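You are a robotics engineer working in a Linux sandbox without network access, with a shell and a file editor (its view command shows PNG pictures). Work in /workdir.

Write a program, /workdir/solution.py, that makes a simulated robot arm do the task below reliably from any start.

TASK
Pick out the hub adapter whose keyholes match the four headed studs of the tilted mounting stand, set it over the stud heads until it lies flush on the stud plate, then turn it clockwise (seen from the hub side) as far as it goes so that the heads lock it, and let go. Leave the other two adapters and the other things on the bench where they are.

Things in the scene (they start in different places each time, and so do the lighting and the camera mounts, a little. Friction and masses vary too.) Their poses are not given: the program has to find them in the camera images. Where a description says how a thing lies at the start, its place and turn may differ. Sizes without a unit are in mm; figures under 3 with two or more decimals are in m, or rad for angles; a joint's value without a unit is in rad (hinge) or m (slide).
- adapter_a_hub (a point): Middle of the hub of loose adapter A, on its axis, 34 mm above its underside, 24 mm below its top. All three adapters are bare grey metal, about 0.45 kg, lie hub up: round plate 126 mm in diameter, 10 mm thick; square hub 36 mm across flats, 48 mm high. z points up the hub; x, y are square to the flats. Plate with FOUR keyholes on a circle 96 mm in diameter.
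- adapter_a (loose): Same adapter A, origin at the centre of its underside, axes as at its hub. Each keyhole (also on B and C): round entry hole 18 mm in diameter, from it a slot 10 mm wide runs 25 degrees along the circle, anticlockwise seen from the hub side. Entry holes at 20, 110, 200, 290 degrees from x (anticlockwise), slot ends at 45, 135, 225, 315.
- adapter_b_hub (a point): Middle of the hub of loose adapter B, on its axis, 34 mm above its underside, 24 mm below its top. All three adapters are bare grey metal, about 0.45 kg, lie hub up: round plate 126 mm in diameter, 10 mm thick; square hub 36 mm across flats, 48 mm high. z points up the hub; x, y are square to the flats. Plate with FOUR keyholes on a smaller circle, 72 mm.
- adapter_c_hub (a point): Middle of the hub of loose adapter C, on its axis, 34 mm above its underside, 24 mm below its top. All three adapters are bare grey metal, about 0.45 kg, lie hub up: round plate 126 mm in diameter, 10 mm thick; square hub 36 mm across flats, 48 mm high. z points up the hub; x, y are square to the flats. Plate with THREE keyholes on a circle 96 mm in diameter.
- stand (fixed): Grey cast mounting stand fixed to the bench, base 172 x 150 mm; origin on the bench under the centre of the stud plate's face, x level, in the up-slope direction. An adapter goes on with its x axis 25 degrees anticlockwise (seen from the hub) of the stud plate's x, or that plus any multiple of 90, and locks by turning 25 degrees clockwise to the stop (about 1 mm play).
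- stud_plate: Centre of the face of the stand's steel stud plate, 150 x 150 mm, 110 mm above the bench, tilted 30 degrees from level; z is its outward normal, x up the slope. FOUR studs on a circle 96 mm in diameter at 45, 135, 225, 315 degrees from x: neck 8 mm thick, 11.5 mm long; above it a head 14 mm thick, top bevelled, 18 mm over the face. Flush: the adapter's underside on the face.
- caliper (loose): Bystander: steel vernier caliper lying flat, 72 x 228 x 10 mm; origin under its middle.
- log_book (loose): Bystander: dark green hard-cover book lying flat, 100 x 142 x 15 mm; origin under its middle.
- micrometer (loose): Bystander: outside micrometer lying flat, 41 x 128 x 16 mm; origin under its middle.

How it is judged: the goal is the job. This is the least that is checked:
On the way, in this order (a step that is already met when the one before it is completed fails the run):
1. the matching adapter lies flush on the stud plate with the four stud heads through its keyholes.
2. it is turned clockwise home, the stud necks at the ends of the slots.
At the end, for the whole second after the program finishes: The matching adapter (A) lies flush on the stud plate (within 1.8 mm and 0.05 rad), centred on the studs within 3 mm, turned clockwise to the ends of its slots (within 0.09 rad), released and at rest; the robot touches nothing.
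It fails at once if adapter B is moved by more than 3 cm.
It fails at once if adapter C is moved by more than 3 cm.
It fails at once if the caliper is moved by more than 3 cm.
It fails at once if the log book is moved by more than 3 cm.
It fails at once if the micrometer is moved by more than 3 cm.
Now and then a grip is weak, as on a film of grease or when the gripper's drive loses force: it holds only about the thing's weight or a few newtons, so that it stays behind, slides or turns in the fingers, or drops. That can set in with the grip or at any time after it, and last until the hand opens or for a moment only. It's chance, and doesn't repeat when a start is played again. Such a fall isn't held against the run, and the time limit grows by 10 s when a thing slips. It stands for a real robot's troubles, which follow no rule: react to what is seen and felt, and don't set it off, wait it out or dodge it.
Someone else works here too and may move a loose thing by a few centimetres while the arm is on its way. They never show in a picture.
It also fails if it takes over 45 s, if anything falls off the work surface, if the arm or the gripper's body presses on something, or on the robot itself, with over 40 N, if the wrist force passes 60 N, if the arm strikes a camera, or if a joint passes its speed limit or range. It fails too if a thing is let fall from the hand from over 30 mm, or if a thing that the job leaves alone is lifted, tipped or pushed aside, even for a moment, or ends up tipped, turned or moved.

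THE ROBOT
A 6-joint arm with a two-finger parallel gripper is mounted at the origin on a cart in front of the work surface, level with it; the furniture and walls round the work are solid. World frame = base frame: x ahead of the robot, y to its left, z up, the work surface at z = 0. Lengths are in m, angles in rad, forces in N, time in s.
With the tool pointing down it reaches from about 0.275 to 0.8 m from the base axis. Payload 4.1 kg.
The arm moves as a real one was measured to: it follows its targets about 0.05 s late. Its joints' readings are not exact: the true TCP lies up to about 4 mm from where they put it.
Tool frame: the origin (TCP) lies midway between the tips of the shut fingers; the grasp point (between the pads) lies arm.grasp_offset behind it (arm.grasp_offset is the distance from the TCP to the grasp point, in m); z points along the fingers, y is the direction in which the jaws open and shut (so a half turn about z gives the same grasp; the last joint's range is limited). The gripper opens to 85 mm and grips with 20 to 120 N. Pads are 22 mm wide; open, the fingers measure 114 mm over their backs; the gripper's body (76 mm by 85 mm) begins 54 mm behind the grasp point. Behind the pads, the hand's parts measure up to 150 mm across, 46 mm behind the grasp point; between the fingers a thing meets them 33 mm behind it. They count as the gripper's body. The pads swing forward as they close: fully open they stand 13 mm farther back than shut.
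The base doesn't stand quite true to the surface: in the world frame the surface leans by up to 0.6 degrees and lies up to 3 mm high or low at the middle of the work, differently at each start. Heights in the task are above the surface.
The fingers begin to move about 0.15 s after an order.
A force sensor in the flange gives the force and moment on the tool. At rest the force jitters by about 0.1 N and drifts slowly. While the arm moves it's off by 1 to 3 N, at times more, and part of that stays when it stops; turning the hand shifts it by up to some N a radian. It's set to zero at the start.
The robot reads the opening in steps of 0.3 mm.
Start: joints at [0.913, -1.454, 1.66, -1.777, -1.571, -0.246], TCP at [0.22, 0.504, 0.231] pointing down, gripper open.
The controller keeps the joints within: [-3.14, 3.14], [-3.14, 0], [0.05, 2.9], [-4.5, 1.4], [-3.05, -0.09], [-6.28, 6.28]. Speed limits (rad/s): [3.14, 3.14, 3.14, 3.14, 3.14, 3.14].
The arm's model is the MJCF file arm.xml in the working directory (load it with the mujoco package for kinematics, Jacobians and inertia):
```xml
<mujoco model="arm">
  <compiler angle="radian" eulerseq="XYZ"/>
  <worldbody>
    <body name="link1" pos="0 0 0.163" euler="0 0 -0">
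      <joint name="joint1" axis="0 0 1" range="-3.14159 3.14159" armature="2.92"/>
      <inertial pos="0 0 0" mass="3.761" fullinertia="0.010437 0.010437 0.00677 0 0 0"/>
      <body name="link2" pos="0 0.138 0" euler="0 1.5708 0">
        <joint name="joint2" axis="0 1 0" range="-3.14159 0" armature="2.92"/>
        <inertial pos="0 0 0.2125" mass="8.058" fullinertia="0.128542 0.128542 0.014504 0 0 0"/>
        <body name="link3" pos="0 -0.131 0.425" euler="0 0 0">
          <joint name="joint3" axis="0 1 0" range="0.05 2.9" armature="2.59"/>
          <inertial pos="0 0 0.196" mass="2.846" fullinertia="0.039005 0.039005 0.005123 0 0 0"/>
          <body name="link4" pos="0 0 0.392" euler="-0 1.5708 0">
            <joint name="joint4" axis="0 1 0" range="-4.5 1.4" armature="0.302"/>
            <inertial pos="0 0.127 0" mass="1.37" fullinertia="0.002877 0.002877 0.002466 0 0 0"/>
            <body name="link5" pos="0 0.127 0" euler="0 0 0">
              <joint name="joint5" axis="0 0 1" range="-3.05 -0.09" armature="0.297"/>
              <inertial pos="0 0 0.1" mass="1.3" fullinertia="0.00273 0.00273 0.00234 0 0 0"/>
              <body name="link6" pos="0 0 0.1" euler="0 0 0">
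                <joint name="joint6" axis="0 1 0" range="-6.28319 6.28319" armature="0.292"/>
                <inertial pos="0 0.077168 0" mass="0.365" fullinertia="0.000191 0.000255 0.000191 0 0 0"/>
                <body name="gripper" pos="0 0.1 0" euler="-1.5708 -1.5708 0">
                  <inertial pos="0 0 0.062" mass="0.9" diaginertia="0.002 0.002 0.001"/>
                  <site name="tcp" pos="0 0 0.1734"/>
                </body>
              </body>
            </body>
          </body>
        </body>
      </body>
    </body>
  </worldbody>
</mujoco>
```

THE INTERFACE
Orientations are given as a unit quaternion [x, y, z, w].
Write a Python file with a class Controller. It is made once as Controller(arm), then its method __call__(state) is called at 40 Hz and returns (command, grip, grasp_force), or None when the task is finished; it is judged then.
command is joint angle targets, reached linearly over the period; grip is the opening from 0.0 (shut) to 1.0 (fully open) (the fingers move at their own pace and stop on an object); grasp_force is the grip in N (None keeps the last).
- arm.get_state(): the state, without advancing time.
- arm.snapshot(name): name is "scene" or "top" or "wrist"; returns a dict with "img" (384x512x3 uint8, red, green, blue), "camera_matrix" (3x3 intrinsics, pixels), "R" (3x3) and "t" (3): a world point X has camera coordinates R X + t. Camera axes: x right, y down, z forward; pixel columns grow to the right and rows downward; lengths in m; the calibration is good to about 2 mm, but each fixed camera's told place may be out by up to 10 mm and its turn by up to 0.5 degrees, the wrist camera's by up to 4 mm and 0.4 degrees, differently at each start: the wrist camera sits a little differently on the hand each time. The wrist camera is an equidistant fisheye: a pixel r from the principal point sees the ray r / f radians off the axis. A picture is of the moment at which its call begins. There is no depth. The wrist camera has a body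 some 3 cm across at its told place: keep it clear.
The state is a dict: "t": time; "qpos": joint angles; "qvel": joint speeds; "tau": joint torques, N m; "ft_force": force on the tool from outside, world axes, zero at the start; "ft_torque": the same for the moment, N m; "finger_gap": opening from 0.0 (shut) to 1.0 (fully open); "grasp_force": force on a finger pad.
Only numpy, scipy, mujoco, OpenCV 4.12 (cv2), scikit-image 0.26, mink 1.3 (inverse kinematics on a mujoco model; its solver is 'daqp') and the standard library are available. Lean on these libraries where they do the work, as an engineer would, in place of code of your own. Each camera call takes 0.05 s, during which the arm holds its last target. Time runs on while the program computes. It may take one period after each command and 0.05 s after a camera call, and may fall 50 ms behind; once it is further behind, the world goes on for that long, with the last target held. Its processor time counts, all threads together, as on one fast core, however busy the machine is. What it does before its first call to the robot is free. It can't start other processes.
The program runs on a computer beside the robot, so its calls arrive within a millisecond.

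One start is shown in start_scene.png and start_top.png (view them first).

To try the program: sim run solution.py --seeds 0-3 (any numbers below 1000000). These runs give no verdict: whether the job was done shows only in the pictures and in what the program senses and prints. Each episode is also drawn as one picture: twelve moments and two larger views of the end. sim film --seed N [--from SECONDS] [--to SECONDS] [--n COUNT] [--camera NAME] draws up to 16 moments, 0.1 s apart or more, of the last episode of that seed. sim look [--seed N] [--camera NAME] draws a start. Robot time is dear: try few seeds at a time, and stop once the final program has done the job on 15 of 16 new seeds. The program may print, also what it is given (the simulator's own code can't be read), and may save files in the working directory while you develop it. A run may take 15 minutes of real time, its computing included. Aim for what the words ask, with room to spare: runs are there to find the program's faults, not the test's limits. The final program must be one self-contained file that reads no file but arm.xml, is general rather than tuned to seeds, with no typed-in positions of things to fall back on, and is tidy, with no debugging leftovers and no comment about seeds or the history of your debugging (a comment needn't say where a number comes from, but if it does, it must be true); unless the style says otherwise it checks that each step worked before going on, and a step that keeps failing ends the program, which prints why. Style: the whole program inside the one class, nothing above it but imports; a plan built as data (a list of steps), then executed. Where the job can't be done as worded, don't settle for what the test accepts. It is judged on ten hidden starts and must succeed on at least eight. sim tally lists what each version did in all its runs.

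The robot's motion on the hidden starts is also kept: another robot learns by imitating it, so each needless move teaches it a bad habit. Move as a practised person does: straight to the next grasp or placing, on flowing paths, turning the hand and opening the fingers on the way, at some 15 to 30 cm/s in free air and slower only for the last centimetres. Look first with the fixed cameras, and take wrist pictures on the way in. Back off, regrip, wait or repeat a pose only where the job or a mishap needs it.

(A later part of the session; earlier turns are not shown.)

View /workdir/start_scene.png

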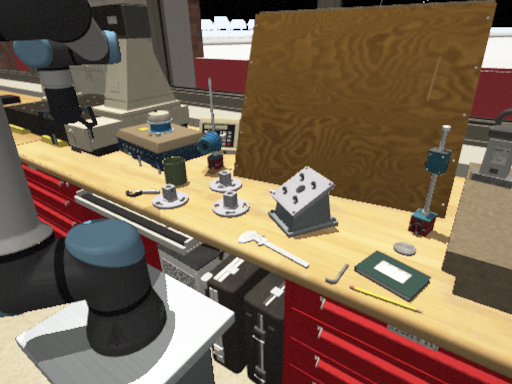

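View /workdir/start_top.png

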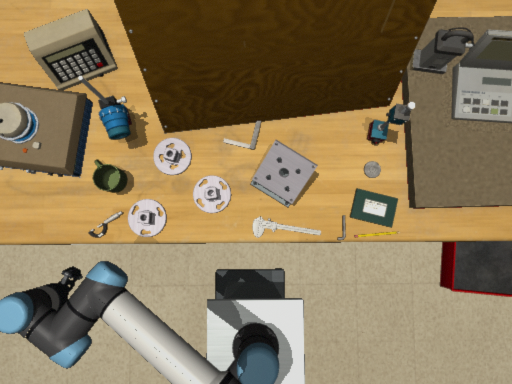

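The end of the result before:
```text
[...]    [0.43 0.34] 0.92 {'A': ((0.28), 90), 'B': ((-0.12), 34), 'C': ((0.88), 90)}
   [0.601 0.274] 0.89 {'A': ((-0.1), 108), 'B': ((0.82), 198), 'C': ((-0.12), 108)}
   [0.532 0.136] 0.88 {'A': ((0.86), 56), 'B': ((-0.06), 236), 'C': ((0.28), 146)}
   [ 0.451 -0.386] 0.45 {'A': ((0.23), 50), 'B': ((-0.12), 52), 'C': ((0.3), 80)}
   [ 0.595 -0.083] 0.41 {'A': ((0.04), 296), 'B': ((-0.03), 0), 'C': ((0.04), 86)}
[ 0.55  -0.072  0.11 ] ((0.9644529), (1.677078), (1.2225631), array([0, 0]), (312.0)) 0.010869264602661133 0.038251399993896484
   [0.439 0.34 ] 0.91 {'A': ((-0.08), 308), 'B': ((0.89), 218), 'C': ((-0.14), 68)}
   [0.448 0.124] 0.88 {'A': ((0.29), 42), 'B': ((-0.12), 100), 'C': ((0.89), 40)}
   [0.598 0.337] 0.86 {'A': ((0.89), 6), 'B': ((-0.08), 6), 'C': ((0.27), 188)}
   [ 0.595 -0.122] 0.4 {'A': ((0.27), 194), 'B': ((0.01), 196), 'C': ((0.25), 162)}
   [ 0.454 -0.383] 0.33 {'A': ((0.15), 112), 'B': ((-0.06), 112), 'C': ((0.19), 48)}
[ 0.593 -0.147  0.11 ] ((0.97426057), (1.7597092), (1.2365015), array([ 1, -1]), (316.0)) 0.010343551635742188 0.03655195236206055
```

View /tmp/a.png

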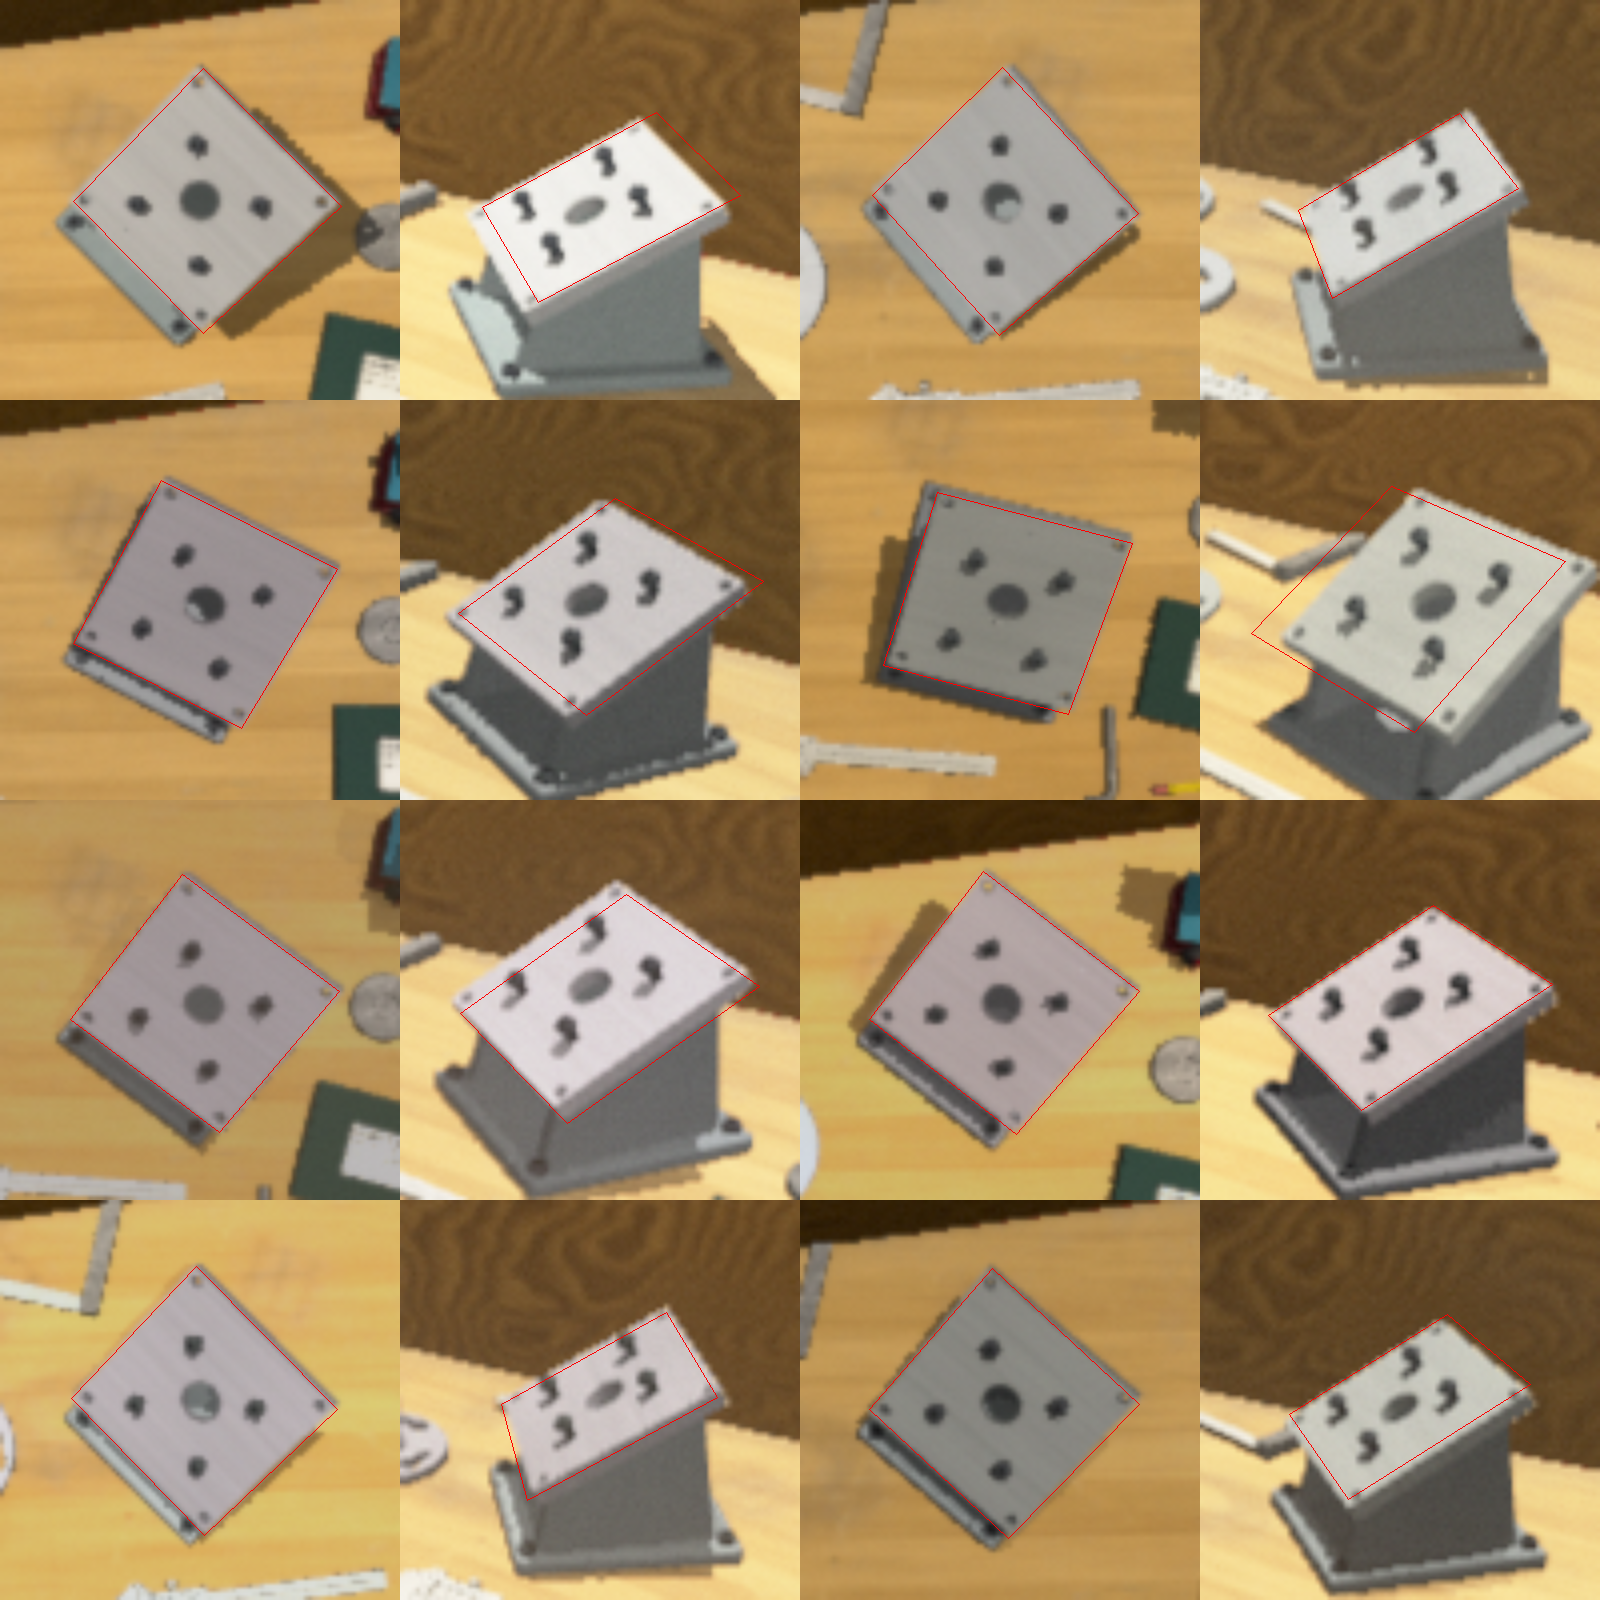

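```bash
cd /workdir; cat > ex_tail.py <<'E'

import mink, pickle, time
class Controller(Base):
    def __init__(self, arm):
        self.arm = arm
        self.model = mujoco.MjModel.from_xml_path("arm.xml")
        self.data = mujoco.MjData(self.model)
        self.ik = mink.Configuration(self.model)
        self.task = mink.FrameTask("tcp", "site", 1.0, 0.3)
        self.state = arm.get_state()
        self.q = self.state["qpos"].copy(); self.ik.update(self.q)
        self.cmd = self.fk(self.q); self.grip=1.0; self.force=60
        self.log=[]; self.pics=[]
        self.gen=self.run()
    def fk(self,q):
        self.data.qpos[:]=q; mujoco.mj_kinematics(self.model,self.data)
        T=np.eye(4);T[:3,:3]=self.data.site_xmat[0].reshape(3,3);T[:3,3]=self.data.site_xpos[0];return T
    def __call__(self,state):
        self.state=state
        try: next(self.gen)
        except StopIteration:
            pickle.dump((self.pics,self.log,self.info),open(f'data/e{self.key}.pkl','wb'));return None
        self.task.set_target(mink.SE3.from_matrix(self.cmd))
        for _ in range(2):
            self.ik.integrate_inplace(mink.solve_ik(self.ik,[self.task],self.DT,"daqp",1e-8),self.DT)
        self.log.append((state,self.cmd.copy(),self.fk(state['qpos'])))
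        return self.ik.q.copy(),self.grip,self.force
    def snap(self,tag):
        st=self.arm.get_state();v=self.arm.snapshot('wrist');self.pics.append((tag,dict(v),self.fk(st['qpos']),st));return self.prep(v,'wrist')
    def go(self,goal,d0,d1,T,snaps=(),tag=''):
        S=self.cmd.copy();P=[S[:3,3],S[:3,3]+d0,goal[:3,3]+d1,goal[:3,3]]
        w=Rotation.from_matrix(goal[:3,:3]@S[:3,:3].T).as_rotvec();snaps=list(snaps)
        n=int(T/self.DT)
        for i in range(1,n+1):
            u=i/n;s=u*u*(3-2*u);r=np.clip((s-.08)/.75,0,1);r=r*r*(3-2*r)
            self.cmd=self.pose(rotvec=w*r)@S
            self.cmd[:3,3]=(1-s)**3*P[0]+3*s*(1-s)**2*P[1]+3*s*s*(1-s)*P[2]+s**3*P[3]
            yield
            if snaps and s>=snaps[0]: snaps.pop(0);self.snap(tag)
    def wait(self,t):
        for _ in range(int(t/self.DT)): yield
    def run(self):
        top,sc=(self.prep(self.arm.snapshot(n),n) for n in('top','scene'))
        c=[(self.identify(top,xy)['A'],xy) for xy,s in self.discs(top,(.55,0),(.3,.65),3)]
        (m,yaw),xy=max(c,key=lambda a:a[0][0]);F=self.find_stand(top,sc)
        self.key=f'{xy[0]*1000:.0f}_{xy[1]*1000:.0f}';print(self.key)
        yaw=(yaw-np.radians(48))%(np.pi/2)+np.radians(48)
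        G=self.pose([0,0,.022],[np.pi,0,0]);Z=np.array([0,0,1.])
        A=self.pose([*xy,0],[0,0,yaw]);self.info=dict(F=F,A0=A)
        yield from self.go(self.pose([0,0,.065])@A@G,0*Z,.06*Z,3,(.5,.7,.85,.999),'to')
        v=self.snap('to');xy,s=self.discs(v,xy,(.12,.12),1)[0];r=self.identify(v,xy);print(xy,s,r)
        yaw+=(r['A'][1]-yaw+np.pi/4)%(np.pi/2)-np.pi/4
        A=self.pose([*xy,0],[0,0,yaw]);self.info['A']=A
        yield from self.go(A@G,0*Z,.03*Z,1)
        yield from self.wait(.1);self.snap('at');self.grip=0
        yield from self.wait(.9);self.snap('grip')
        goal=F@self.pose([0,0,.05],[0,0,self.SLOT])@G
        yield from self.go(goal,.13*Z,.07*F[:3,2],4,(.08,.2,.45,.55,.65,.75,.85,.999),'carry')
        yield from self.go(F@self.pose([0,0,.035],[0,0,self.SLOT])@G,0*Z,0*Z,.5)
        yield from self.wait(.2);self.snap('hover')
E
cat base.py ex_tail.py > ex.py; sim run ex.py --seeds 0-3; ls pics data
cat > v2.py <<'E'
import pickle,cv2,numpy as np,sys
pics,log,info=pickle.load(open(sys.argv[1],'rb'))
ims=[p[1]['img'] for p in pics][:16]
while len(ims)%4: ims.append(ims[0]*0)
cv2.imwrite('/tmp/a.png',np.vstack([np.hstack(ims[i:i+4]) for i in range(0,len(ims),4)])[...,::-1])
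E
python v2.py $(ls data/e*|head -1)
```

View /tmp/a.png

```text
seed 0: ran (11.96 s, 0.06 s of it while the program computed)
  peaks (forces smoothed over 0.04 s; joint_speed as a share of its limit): {'wrist_N': 6.3, 'joint_speed': 0.59}
  printed:
    478_241
    [0.475 0.235] 0.8478635 {'A': (np.float64(0.7823235560865649), np.float64(2.4085543677521746)), 'B': (np.float64(-0.11646604940860296), np.float64(0.8377580409572782)), 'C': (np.float64(0.29519986452102465), np.float64(0.3141592653589793))}
seed 1: ran (11.98 s, 0.08 s of it while the program computed)
  peaks (forces smoothed over 0.04 s; joint_speed as a share of its limit): {'wrist_N': 8.03, 'joint_speed': 0.26}
  printed:
    547_91
    [0.553 0.079] 0.9420496 {'A': (np.float64(0.7503323754596748), np.float64(1.0821041362364843)), 'B': (np.float64(-0.05464697867943366), np.float64(1.117010721276371)), 'C': (np.float64(0.3133447840993567), np.float64(1.0821041362364843))}
seed 2: ran (11.98 s, 0.08 s of it while the program computed)
  peaks (forces smoothed over 0.04 s; joint_speed as a share of its limit): {'wrist_N': 8.08, 'joint_speed': 0.29}; upsets: ['adapter_a was moved 19 mm at 2.0 s']
  printed:
    475_310
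    [0.487 0.295] 0.9533211 {'A': (np.float64(0.7797675069229105), np.float64(1.4660765716752369)), 'B': (np.float64(-0.07657622478882929), np.float64(4.642575810304916)), 'C': (np.float64(0.3177598394923398), np.float64(1.5009831567151235))}
seed 3: ran (11.96 s, 0.06 s of it while the program computed)
  peaks (forces smoothed over 0.04 s; joint_speed as a share of its limit): {'wrist_N': 7.81, 'joint_speed': 0.56}; upsets: ['adapter_a was moved 25 mm at 1.7 s']
  printed:
    568_175
    [0.559 0.202] 0.9312868 {'A': (np.float64(0.880324779899422), np.float64(0.6981317007977318)), 'B': (np.float64(-0.0676485494580955), np.float64(5.410520681182422)), 'C': (np.float64(0.2947182290009884), np.float64(0.17453292519943295))}
seed 0 drawn, picture: /workdir/pics/film_12_0.png
seed 1 drawn, picture: /workdir/pics/film_12_1.png
seed 2 drawn, picture: /workdir/pics/film_12_2.png
seed 3 drawn, picture: /workdir/pics/film_12_3.png
4 run
data:
e475_310.pkl
e478_241.pkl
e547_91.pkl
e568_175.pkl
s000.pkl
s001.pkl
s002.pkl
s003.pkl
s004.pkl
s005.pkl
s006.pkl
s007.pkl

pics:
film_12_0.png
film_12_1.png
film_12_2.png
film_12_3.png
```

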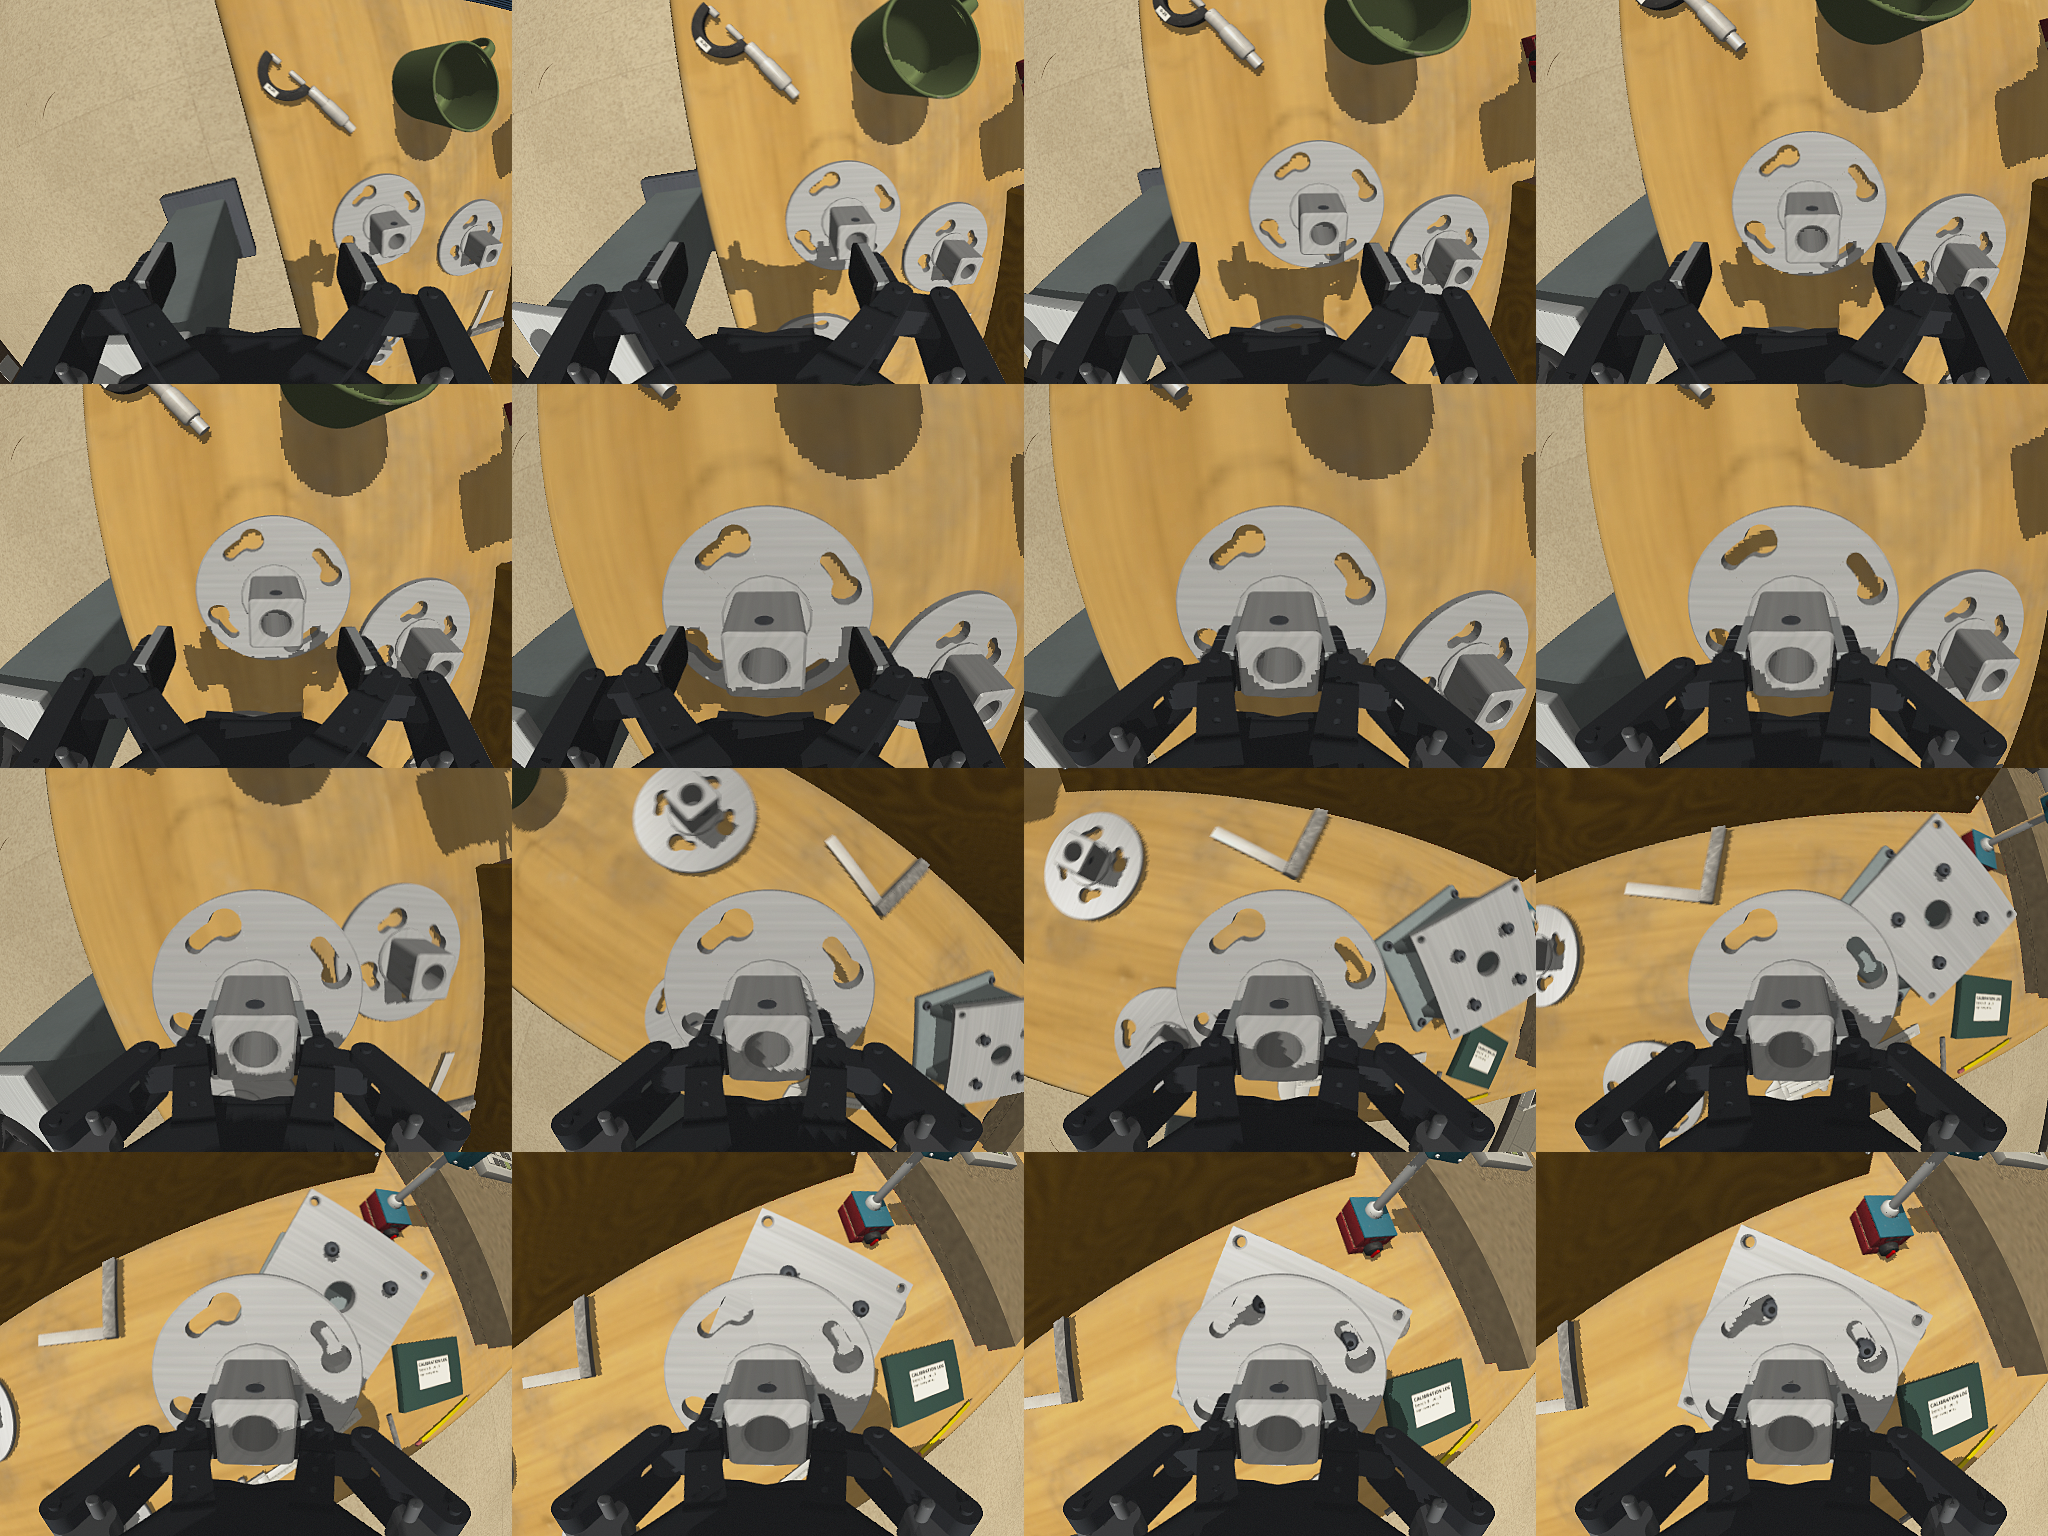

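```bash
cd /workdir; cat > v3.py <<'E'
import pickle,cv2,numpy as np,glob
ims=[]
for f in sorted(glob.glob('data/e*')):
    pics,log,info=pickle.load(open(f,'rb'))
    ims.append(cv2.resize(pics[-1][1]['img'][50:320,110:430],None,fx=3,fy=3,interpolation=cv2.INTER_CUBIC))
cv2.imwrite('/tmp/a.png',np.vstack([np.hstack(ims[i:i+2]) for i in (0,2)])[...,::-1])
for i in range(0,len(log),6):
    s,c,T=log[i];print(round(s['t'],3),(c[:3,3]*1e3).round(1),((T-c)[:3,3]*1e3).round(1),s['ft_force'].round(1),s['ft_torque'].round(2),round(s['finger_gap']*85,1),round(s['grasp_force'],1))
for tag,v,T,st in pics: print(tag,(1e3*T[:3,:3].T@(-v['R'].T@v['t']-T[:3,3])).round(2))
E
python v3.py
```

View /tmp/a.png

View /workdir/pics/film_12_0.png

```text
0.0 [220.1 504.  231.3] [-0.  0.  0.] [0. 0. 0.] [-0.01  0.    0.01] 85.1 0.0
0.308 [220.2 503.9 231.3] [-0.1  0.1  0. ] [0.1 0.2 0. ] [ 0.  0. -0.] 85.1 0.0
0.458 [221.2 503.  231. ] [-0.6  0.6  0.2] [-0.3  0.  -0.1] [0.02 0.01 0.01] 85.1 0.0
0.608 [224.6 499.7 230.2] [-1.9  1.8  0.5] [-0.6  0.1  0.2] [ 0.03  0.04 -0.  ] 85.1 0.0
0.758 [232.3 492.5 228.3] [-4.   3.8  1. ] [-0.8  0.2 -0.5] [ 0.03  0.05 -0.01] 85.1 0.0
0.908 [245.6 479.9 224.9] [-6.7  6.4  1.7] [-0.6  0.9 -0.5] [ 0.03  0.05 -0.  ] 85.1 0.0
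1.058 [265.6 461.  219.6] [-9.7  9.2  2.6] [-0.5  0.9 -1.1] [ 0.04  0.05 -0.  ] 85.1 0.0
1.208 [292.3 435.7 212.3] [-12.7  12.    3.5] [-0.8  0.1 -0.2] [ 0.04  0.06 -0.01] 85.1 0.0
1.358 [324.9 404.9 203. ] [-15.1  14.3   4.4] [-1.  -0.4  0.6] [0.05 0.06 0.01] 85.1 0.0
1.508 [361.7 370.1 192. ] [-16.7  15.9   5.2] [-1.3 -0.4 -1.1] [0.01 0.04 0.01] 85.1 0.0
1.658 [400.6 333.3 179.5] [-17.3  16.5   5.7] [-1.3  0.9  0.3] [-0.    0.02  0.01] 85.1 0.0
1.858 [439.1 297.  166.1] [-17.   16.3   6.3] [-0.9 -0.9 -0. ] [-0.01  0.01  0.  ] 85.1 0.0
2.008 [474.7 263.3 152.4] [-15.3  14.5   6.1] [-1.2  0.8 -0.5] [-0.04 -0.01  0.01] 85.1 0.0
2.208 [505.4 234.2 138.9] [-9.2  8.1  3.7] [-4.4  2.5 -0.6] [ 0.25  0.45 -0.  ] 85.1 0.0
2.358 [529.9 211.  126.1] [-10.1   9.7   5.7] [-0.4  0.1 -0.8] [-0.06 -0.03  0.01] 85.1 0.0
2.508 [547.7 194.2 114.7] [-7.   6.6  4.9] [-1.2 -0.5 -0.4] [-0.06 -0.04  0.01] 85.1 0.0
2.708 [559.  183.5 104.9] [-4.3  4.2  4.3] [-0.9 -0.1 -0.6] [-0.03 -0.02  0.01] 85.1 0.0
2.858 [565.  177.8  97. ] [-2.1  2.   3.2] [-0.6 -0.3 -0.3] [-0.03 -0.01  0.01] 85.1 0.0
3.008 [567.4 175.5  91.3] [-0.7  0.6  2.2] [-1.1 -0.3 -0.6] [-0.03 -0.    0.  ] 85.1 0.0
3.158 [568.  175.   87.9] [-0.1  0.1  1.1] [-1.2 -0.1 -0.6] [-0.02  0.    0.01] 85.1 0.0
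3.358 [568. 175.  87.] [-0. -0.  0.] [-1.1 -0.3 -0.2] [-0.02  0.02  0.01] 85.1 0.0
3.558 [567.8 175.5  86.3] [ 0.1 -0.4  0.6] [-1.3 -0.2  0.1] [-0.02 -0.    0.02] 85.1 0.0
3.708 [566.6 179.2  81.1] [ 0.8 -2.2  3.2] [-1.2 -0.1  0.2] [-0.05  0.01  0.02] 85.1 0.0
3.858 [564.  187.   68.5] [ 1.4 -3.9  6.6] [-1.4  0.2 -0.1] [-0.03  0.01  0.01] 85.1 0.0
4.008 [561.1 195.6  50.7] [ 1.3 -3.6  8.3] [-0.9 -0.4  0.3] [0.   0.02 0.  ] 85.1 0.0
4.158 [559.4 200.8  33.8] [ 0.5 -1.7  7. ] [-0.5  0.3 -0.5] [0.04 0.02 0.01] 85.1 0.0
4.308 [559.  202.   23.4] [-0.1 -0.2  3.4] [-1.  -0.1 -0.6] [0.01 0.03 0.  ] 85.1 0.0
4.458 [559. 202.  22.] [-0.2 -0.  -0.2] [-1.7 -0.  -0.3] [0.   0.03 0.01] 85.1 0.0
4.658 [559. 202.  22.] [-0.  0. -0.] [-1.4  0.1  0.1] [-0.01  0.02  0.01] 85.1 0.0
4.808 [559. 202.  22.] [-0.  0.  0.] [-1.2  0.   0.2] [-0.    0.02  0.02] 72.8 0.0
4.958 [559. 202.  22.] [ 0. -0.  0.] [-1.4 -0.1  0. ] [-0.02  0.01 -0.  ] 51.5 0.0
5.108 [559. 202.  22.] [0.2 0.  0.3] [-0.6 -0.3  0.6] [ 0.13 -0.18  0.01] 35.0 62.1
5.258 [559. 202.  22.] [0.2 0.  0.3] [-1.3 -0.6  2.7] [ 0.02 -0.07  0.01] 35.0 62.6
5.408 [559. 202.  22.] [0.2 0.  0.3] [-1.2 -0.5  2.3] [ 0.04 -0.06  0.01] 35.0 62.6
5.608 [559.  202.   23.1] [ 0.1  0.  -0.8] [-0.3  0.2 -3.1] [ 0.08 -0.21  0.01] 35.0 61.8
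5.758 [559.  201.8  27.2] [-0.4  0.  -2.7] [-0.6  0.2 -5.3] [-0.   -0.01 -0.  ] 35.0 61.6
5.908 [558.9 200.8  34.1] [-0.3  0.5 -3.9] [-1.6  0.4 -6.1] [ 0.03 -0.03  0.02] 35.0 61.6
6.058 [558.7 198.4  43.4] [-0.3  1.3 -4.9] [-1.4  0.1 -5.2] [ 0.03 -0.03  0.01] 35.0 61.6
6.208 [558.3 193.6  54.6] [-0.2  2.5 -5.7] [-1.2 -0.3 -5.3] [ 0.03 -0.02  0.01] 35.0 61.6
6.408 [557.6 185.5  67.4] [-0.1  4.  -6.5] [-0.2  1.1 -5.8] [ 0.05 -0.04  0.01] 35.0 61.6
6.558 [556.6 173.6  81.4] [ 0.1  5.8 -6.8] [-0.9  0.7 -5.4] [0.03 0.01 0.01] 35.0 61.5
6.708 [555.3 157.4  96. ] [ 0.3  7.8 -7. ] [-1.   1.3 -5.9] [-0.01  0.06  0.01] 35.0 61.6
6.908 [553.7 136.8 110.8] [ 0.4  9.8 -7.2] [-0.1  0.4 -5.4] [-0.06  0.15  0.02] 35.0 61.5
7.058 [551.8 112.  125.4] [ 0.6 11.5 -6.9] [ 0.   0.5 -5. ] [-0.12  0.29  0.01] 35.0 61.6
7.208 [549.9  83.5 139.3] [ 0.6 13.1 -6.5] [-0.2  1.  -5.5] [-0.16  0.47  0.01] 35.0 61.6
7.358 [547.8  52.  152.1] [ 0.6 14.2 -6. ] [-0.5  0.1 -5.4] [-0.17  0.7   0.01] 35.0 61.6
7.558 [545.9  18.6 163.6] [ 0.2 10.6 -3.9] [ 1.8  4.4 -6.6] [0.68 0.77 0.27] 35.0 61.5
7.708 [544.2 -15.5 173.3] [ 0.4 15.3 -4.7] [-0.3 -0.5 -5. ] [-0.03  1.08 -0.01] 35.0 61.6
7.908 [542.9 -49.1 181.2] [ 0.1 13.5 -3.5] [ 0.2  3.9 -5.5] [0.91 1.2  0.34] 35.0 61.5
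8.058 [542.  -81.2 187. ] [ 0.  14.2 -3. ] [ 0.2 -1.1 -4.9] [ 0.28  1.31 -0.03] 35.0 61.6
8.258 [ 541.6 -110.6  190.8] [-0.2 12.7 -2.1] [-1.1  1.7 -4.8] [0.74 1.34 0.13] 35.0 61.6
8.408 [ 541.9 -136.5  192.6] [-0.5 11.3 -1.3] [ 0.  -1.7 -4.6] [ 0.53  1.34 -0.02] 35.0 61.6
8.608 [ 542.6 -158.4  192.6] [-0.7  9.6 -0.5] [ 0.3 -0.7 -5. ] [0.68 1.33 0.02] 35.0 61.7
8.758 [ 544.  -176.   191.1] [-0.9  7.5  0.1] [ 0.1 -1.  -5. ] [ 0.64  1.33 -0.03] 35.0 61.7
8.958 [ 545.7 -189.3  188.4] [-1.1  5.5  0.5] [ 0.4 -0.2 -4.6] [0.81 1.31 0.06] 35.0 61.7
9.108 [ 547.6 -198.8  185. ] [-1.2  3.9  0.9] [ 0.3 -1.  -5.1] [ 0.63  1.33 -0.02] 35.0 61.7
9.258 [ 549.6 -204.9  181.2] [-1.2  2.5  0.9] [-0.3 -1.2 -4.6] [ 0.64  1.33 -0.03] 35.0 61.7
9.408 [ 551.5 -208.4  177.7] [-1.1  1.5  0.8] [-0.  -1.1 -5. ] [ 0.66  1.32 -0.02] 35.0 61.7
9.558 [ 553.  -210.2  174.7] [-0.9  0.8  0.5] [ 0.2 -1.7 -4.3] [0.67 1.32 0.  ] 35.0 61.7
9.708 [ 553.9 -210.9  172.9] [-0.7  0.4 -0.1] [-0.1 -1.4 -4.6] [ 0.66  1.32 -0.01] 35.0 61.7
9.908 [ 554.2 -211.1  172.4] [-0.3  0.2 -0.7] [-0.  -1.1 -4.5] [ 0.68  1.31 -0.01] 35.0 61.7
10.058 [ 555.5 -211.8  169.8] [-1.2  0.7  1.3] [-0.6 -0.6 -4.2] [0.69 1.35 0.  ] 35.0 61.7
10.208 [ 559.6 -213.9  161.9] [-2.   1.1  3. ] [-0.1 -1.2 -4.8] [ 0.68  1.32 -0.01] 35.0 61.7
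10.358 [ 560.8 -214.6  159.4] [-0.5  0.3 -0.6] [ 0.1 -1.7 -5.3] [0.69 1.31 0.  ] 35.0 61.7
10.508 [ 560.8 -214.6  159.4] [-0.3  0.2 -0.8] [-0.2 -1.1 -4.8] [ 0.68  1.33 -0.01] 35.0 61.7
to [  78.97    1.72 -142.21]
to [  78.97    1.72 -142.22]
to [  78.97    1.72 -142.21]
to [  78.97    1.72 -142.21]
to [  78.97    1.72 -142.21]
at [  78.97    1.72 -142.21]
grip [  78.97    1.72 -142.21]
carry [  78.97    1.73 -142.21]
carry [  78.97    1.72 -142.22]
carry [  78.97    1.72 -142.21]
carry [  78.97    1.72 -142.21]
carry [  78.97    1.72 -142.21]
carry [  78.97    1.73 -142.22]
carry [  78.97    1.72 -142.21]
carry [  78.97    1.72 -142.21]
hover [  78.98    1.72 -142.21]
```

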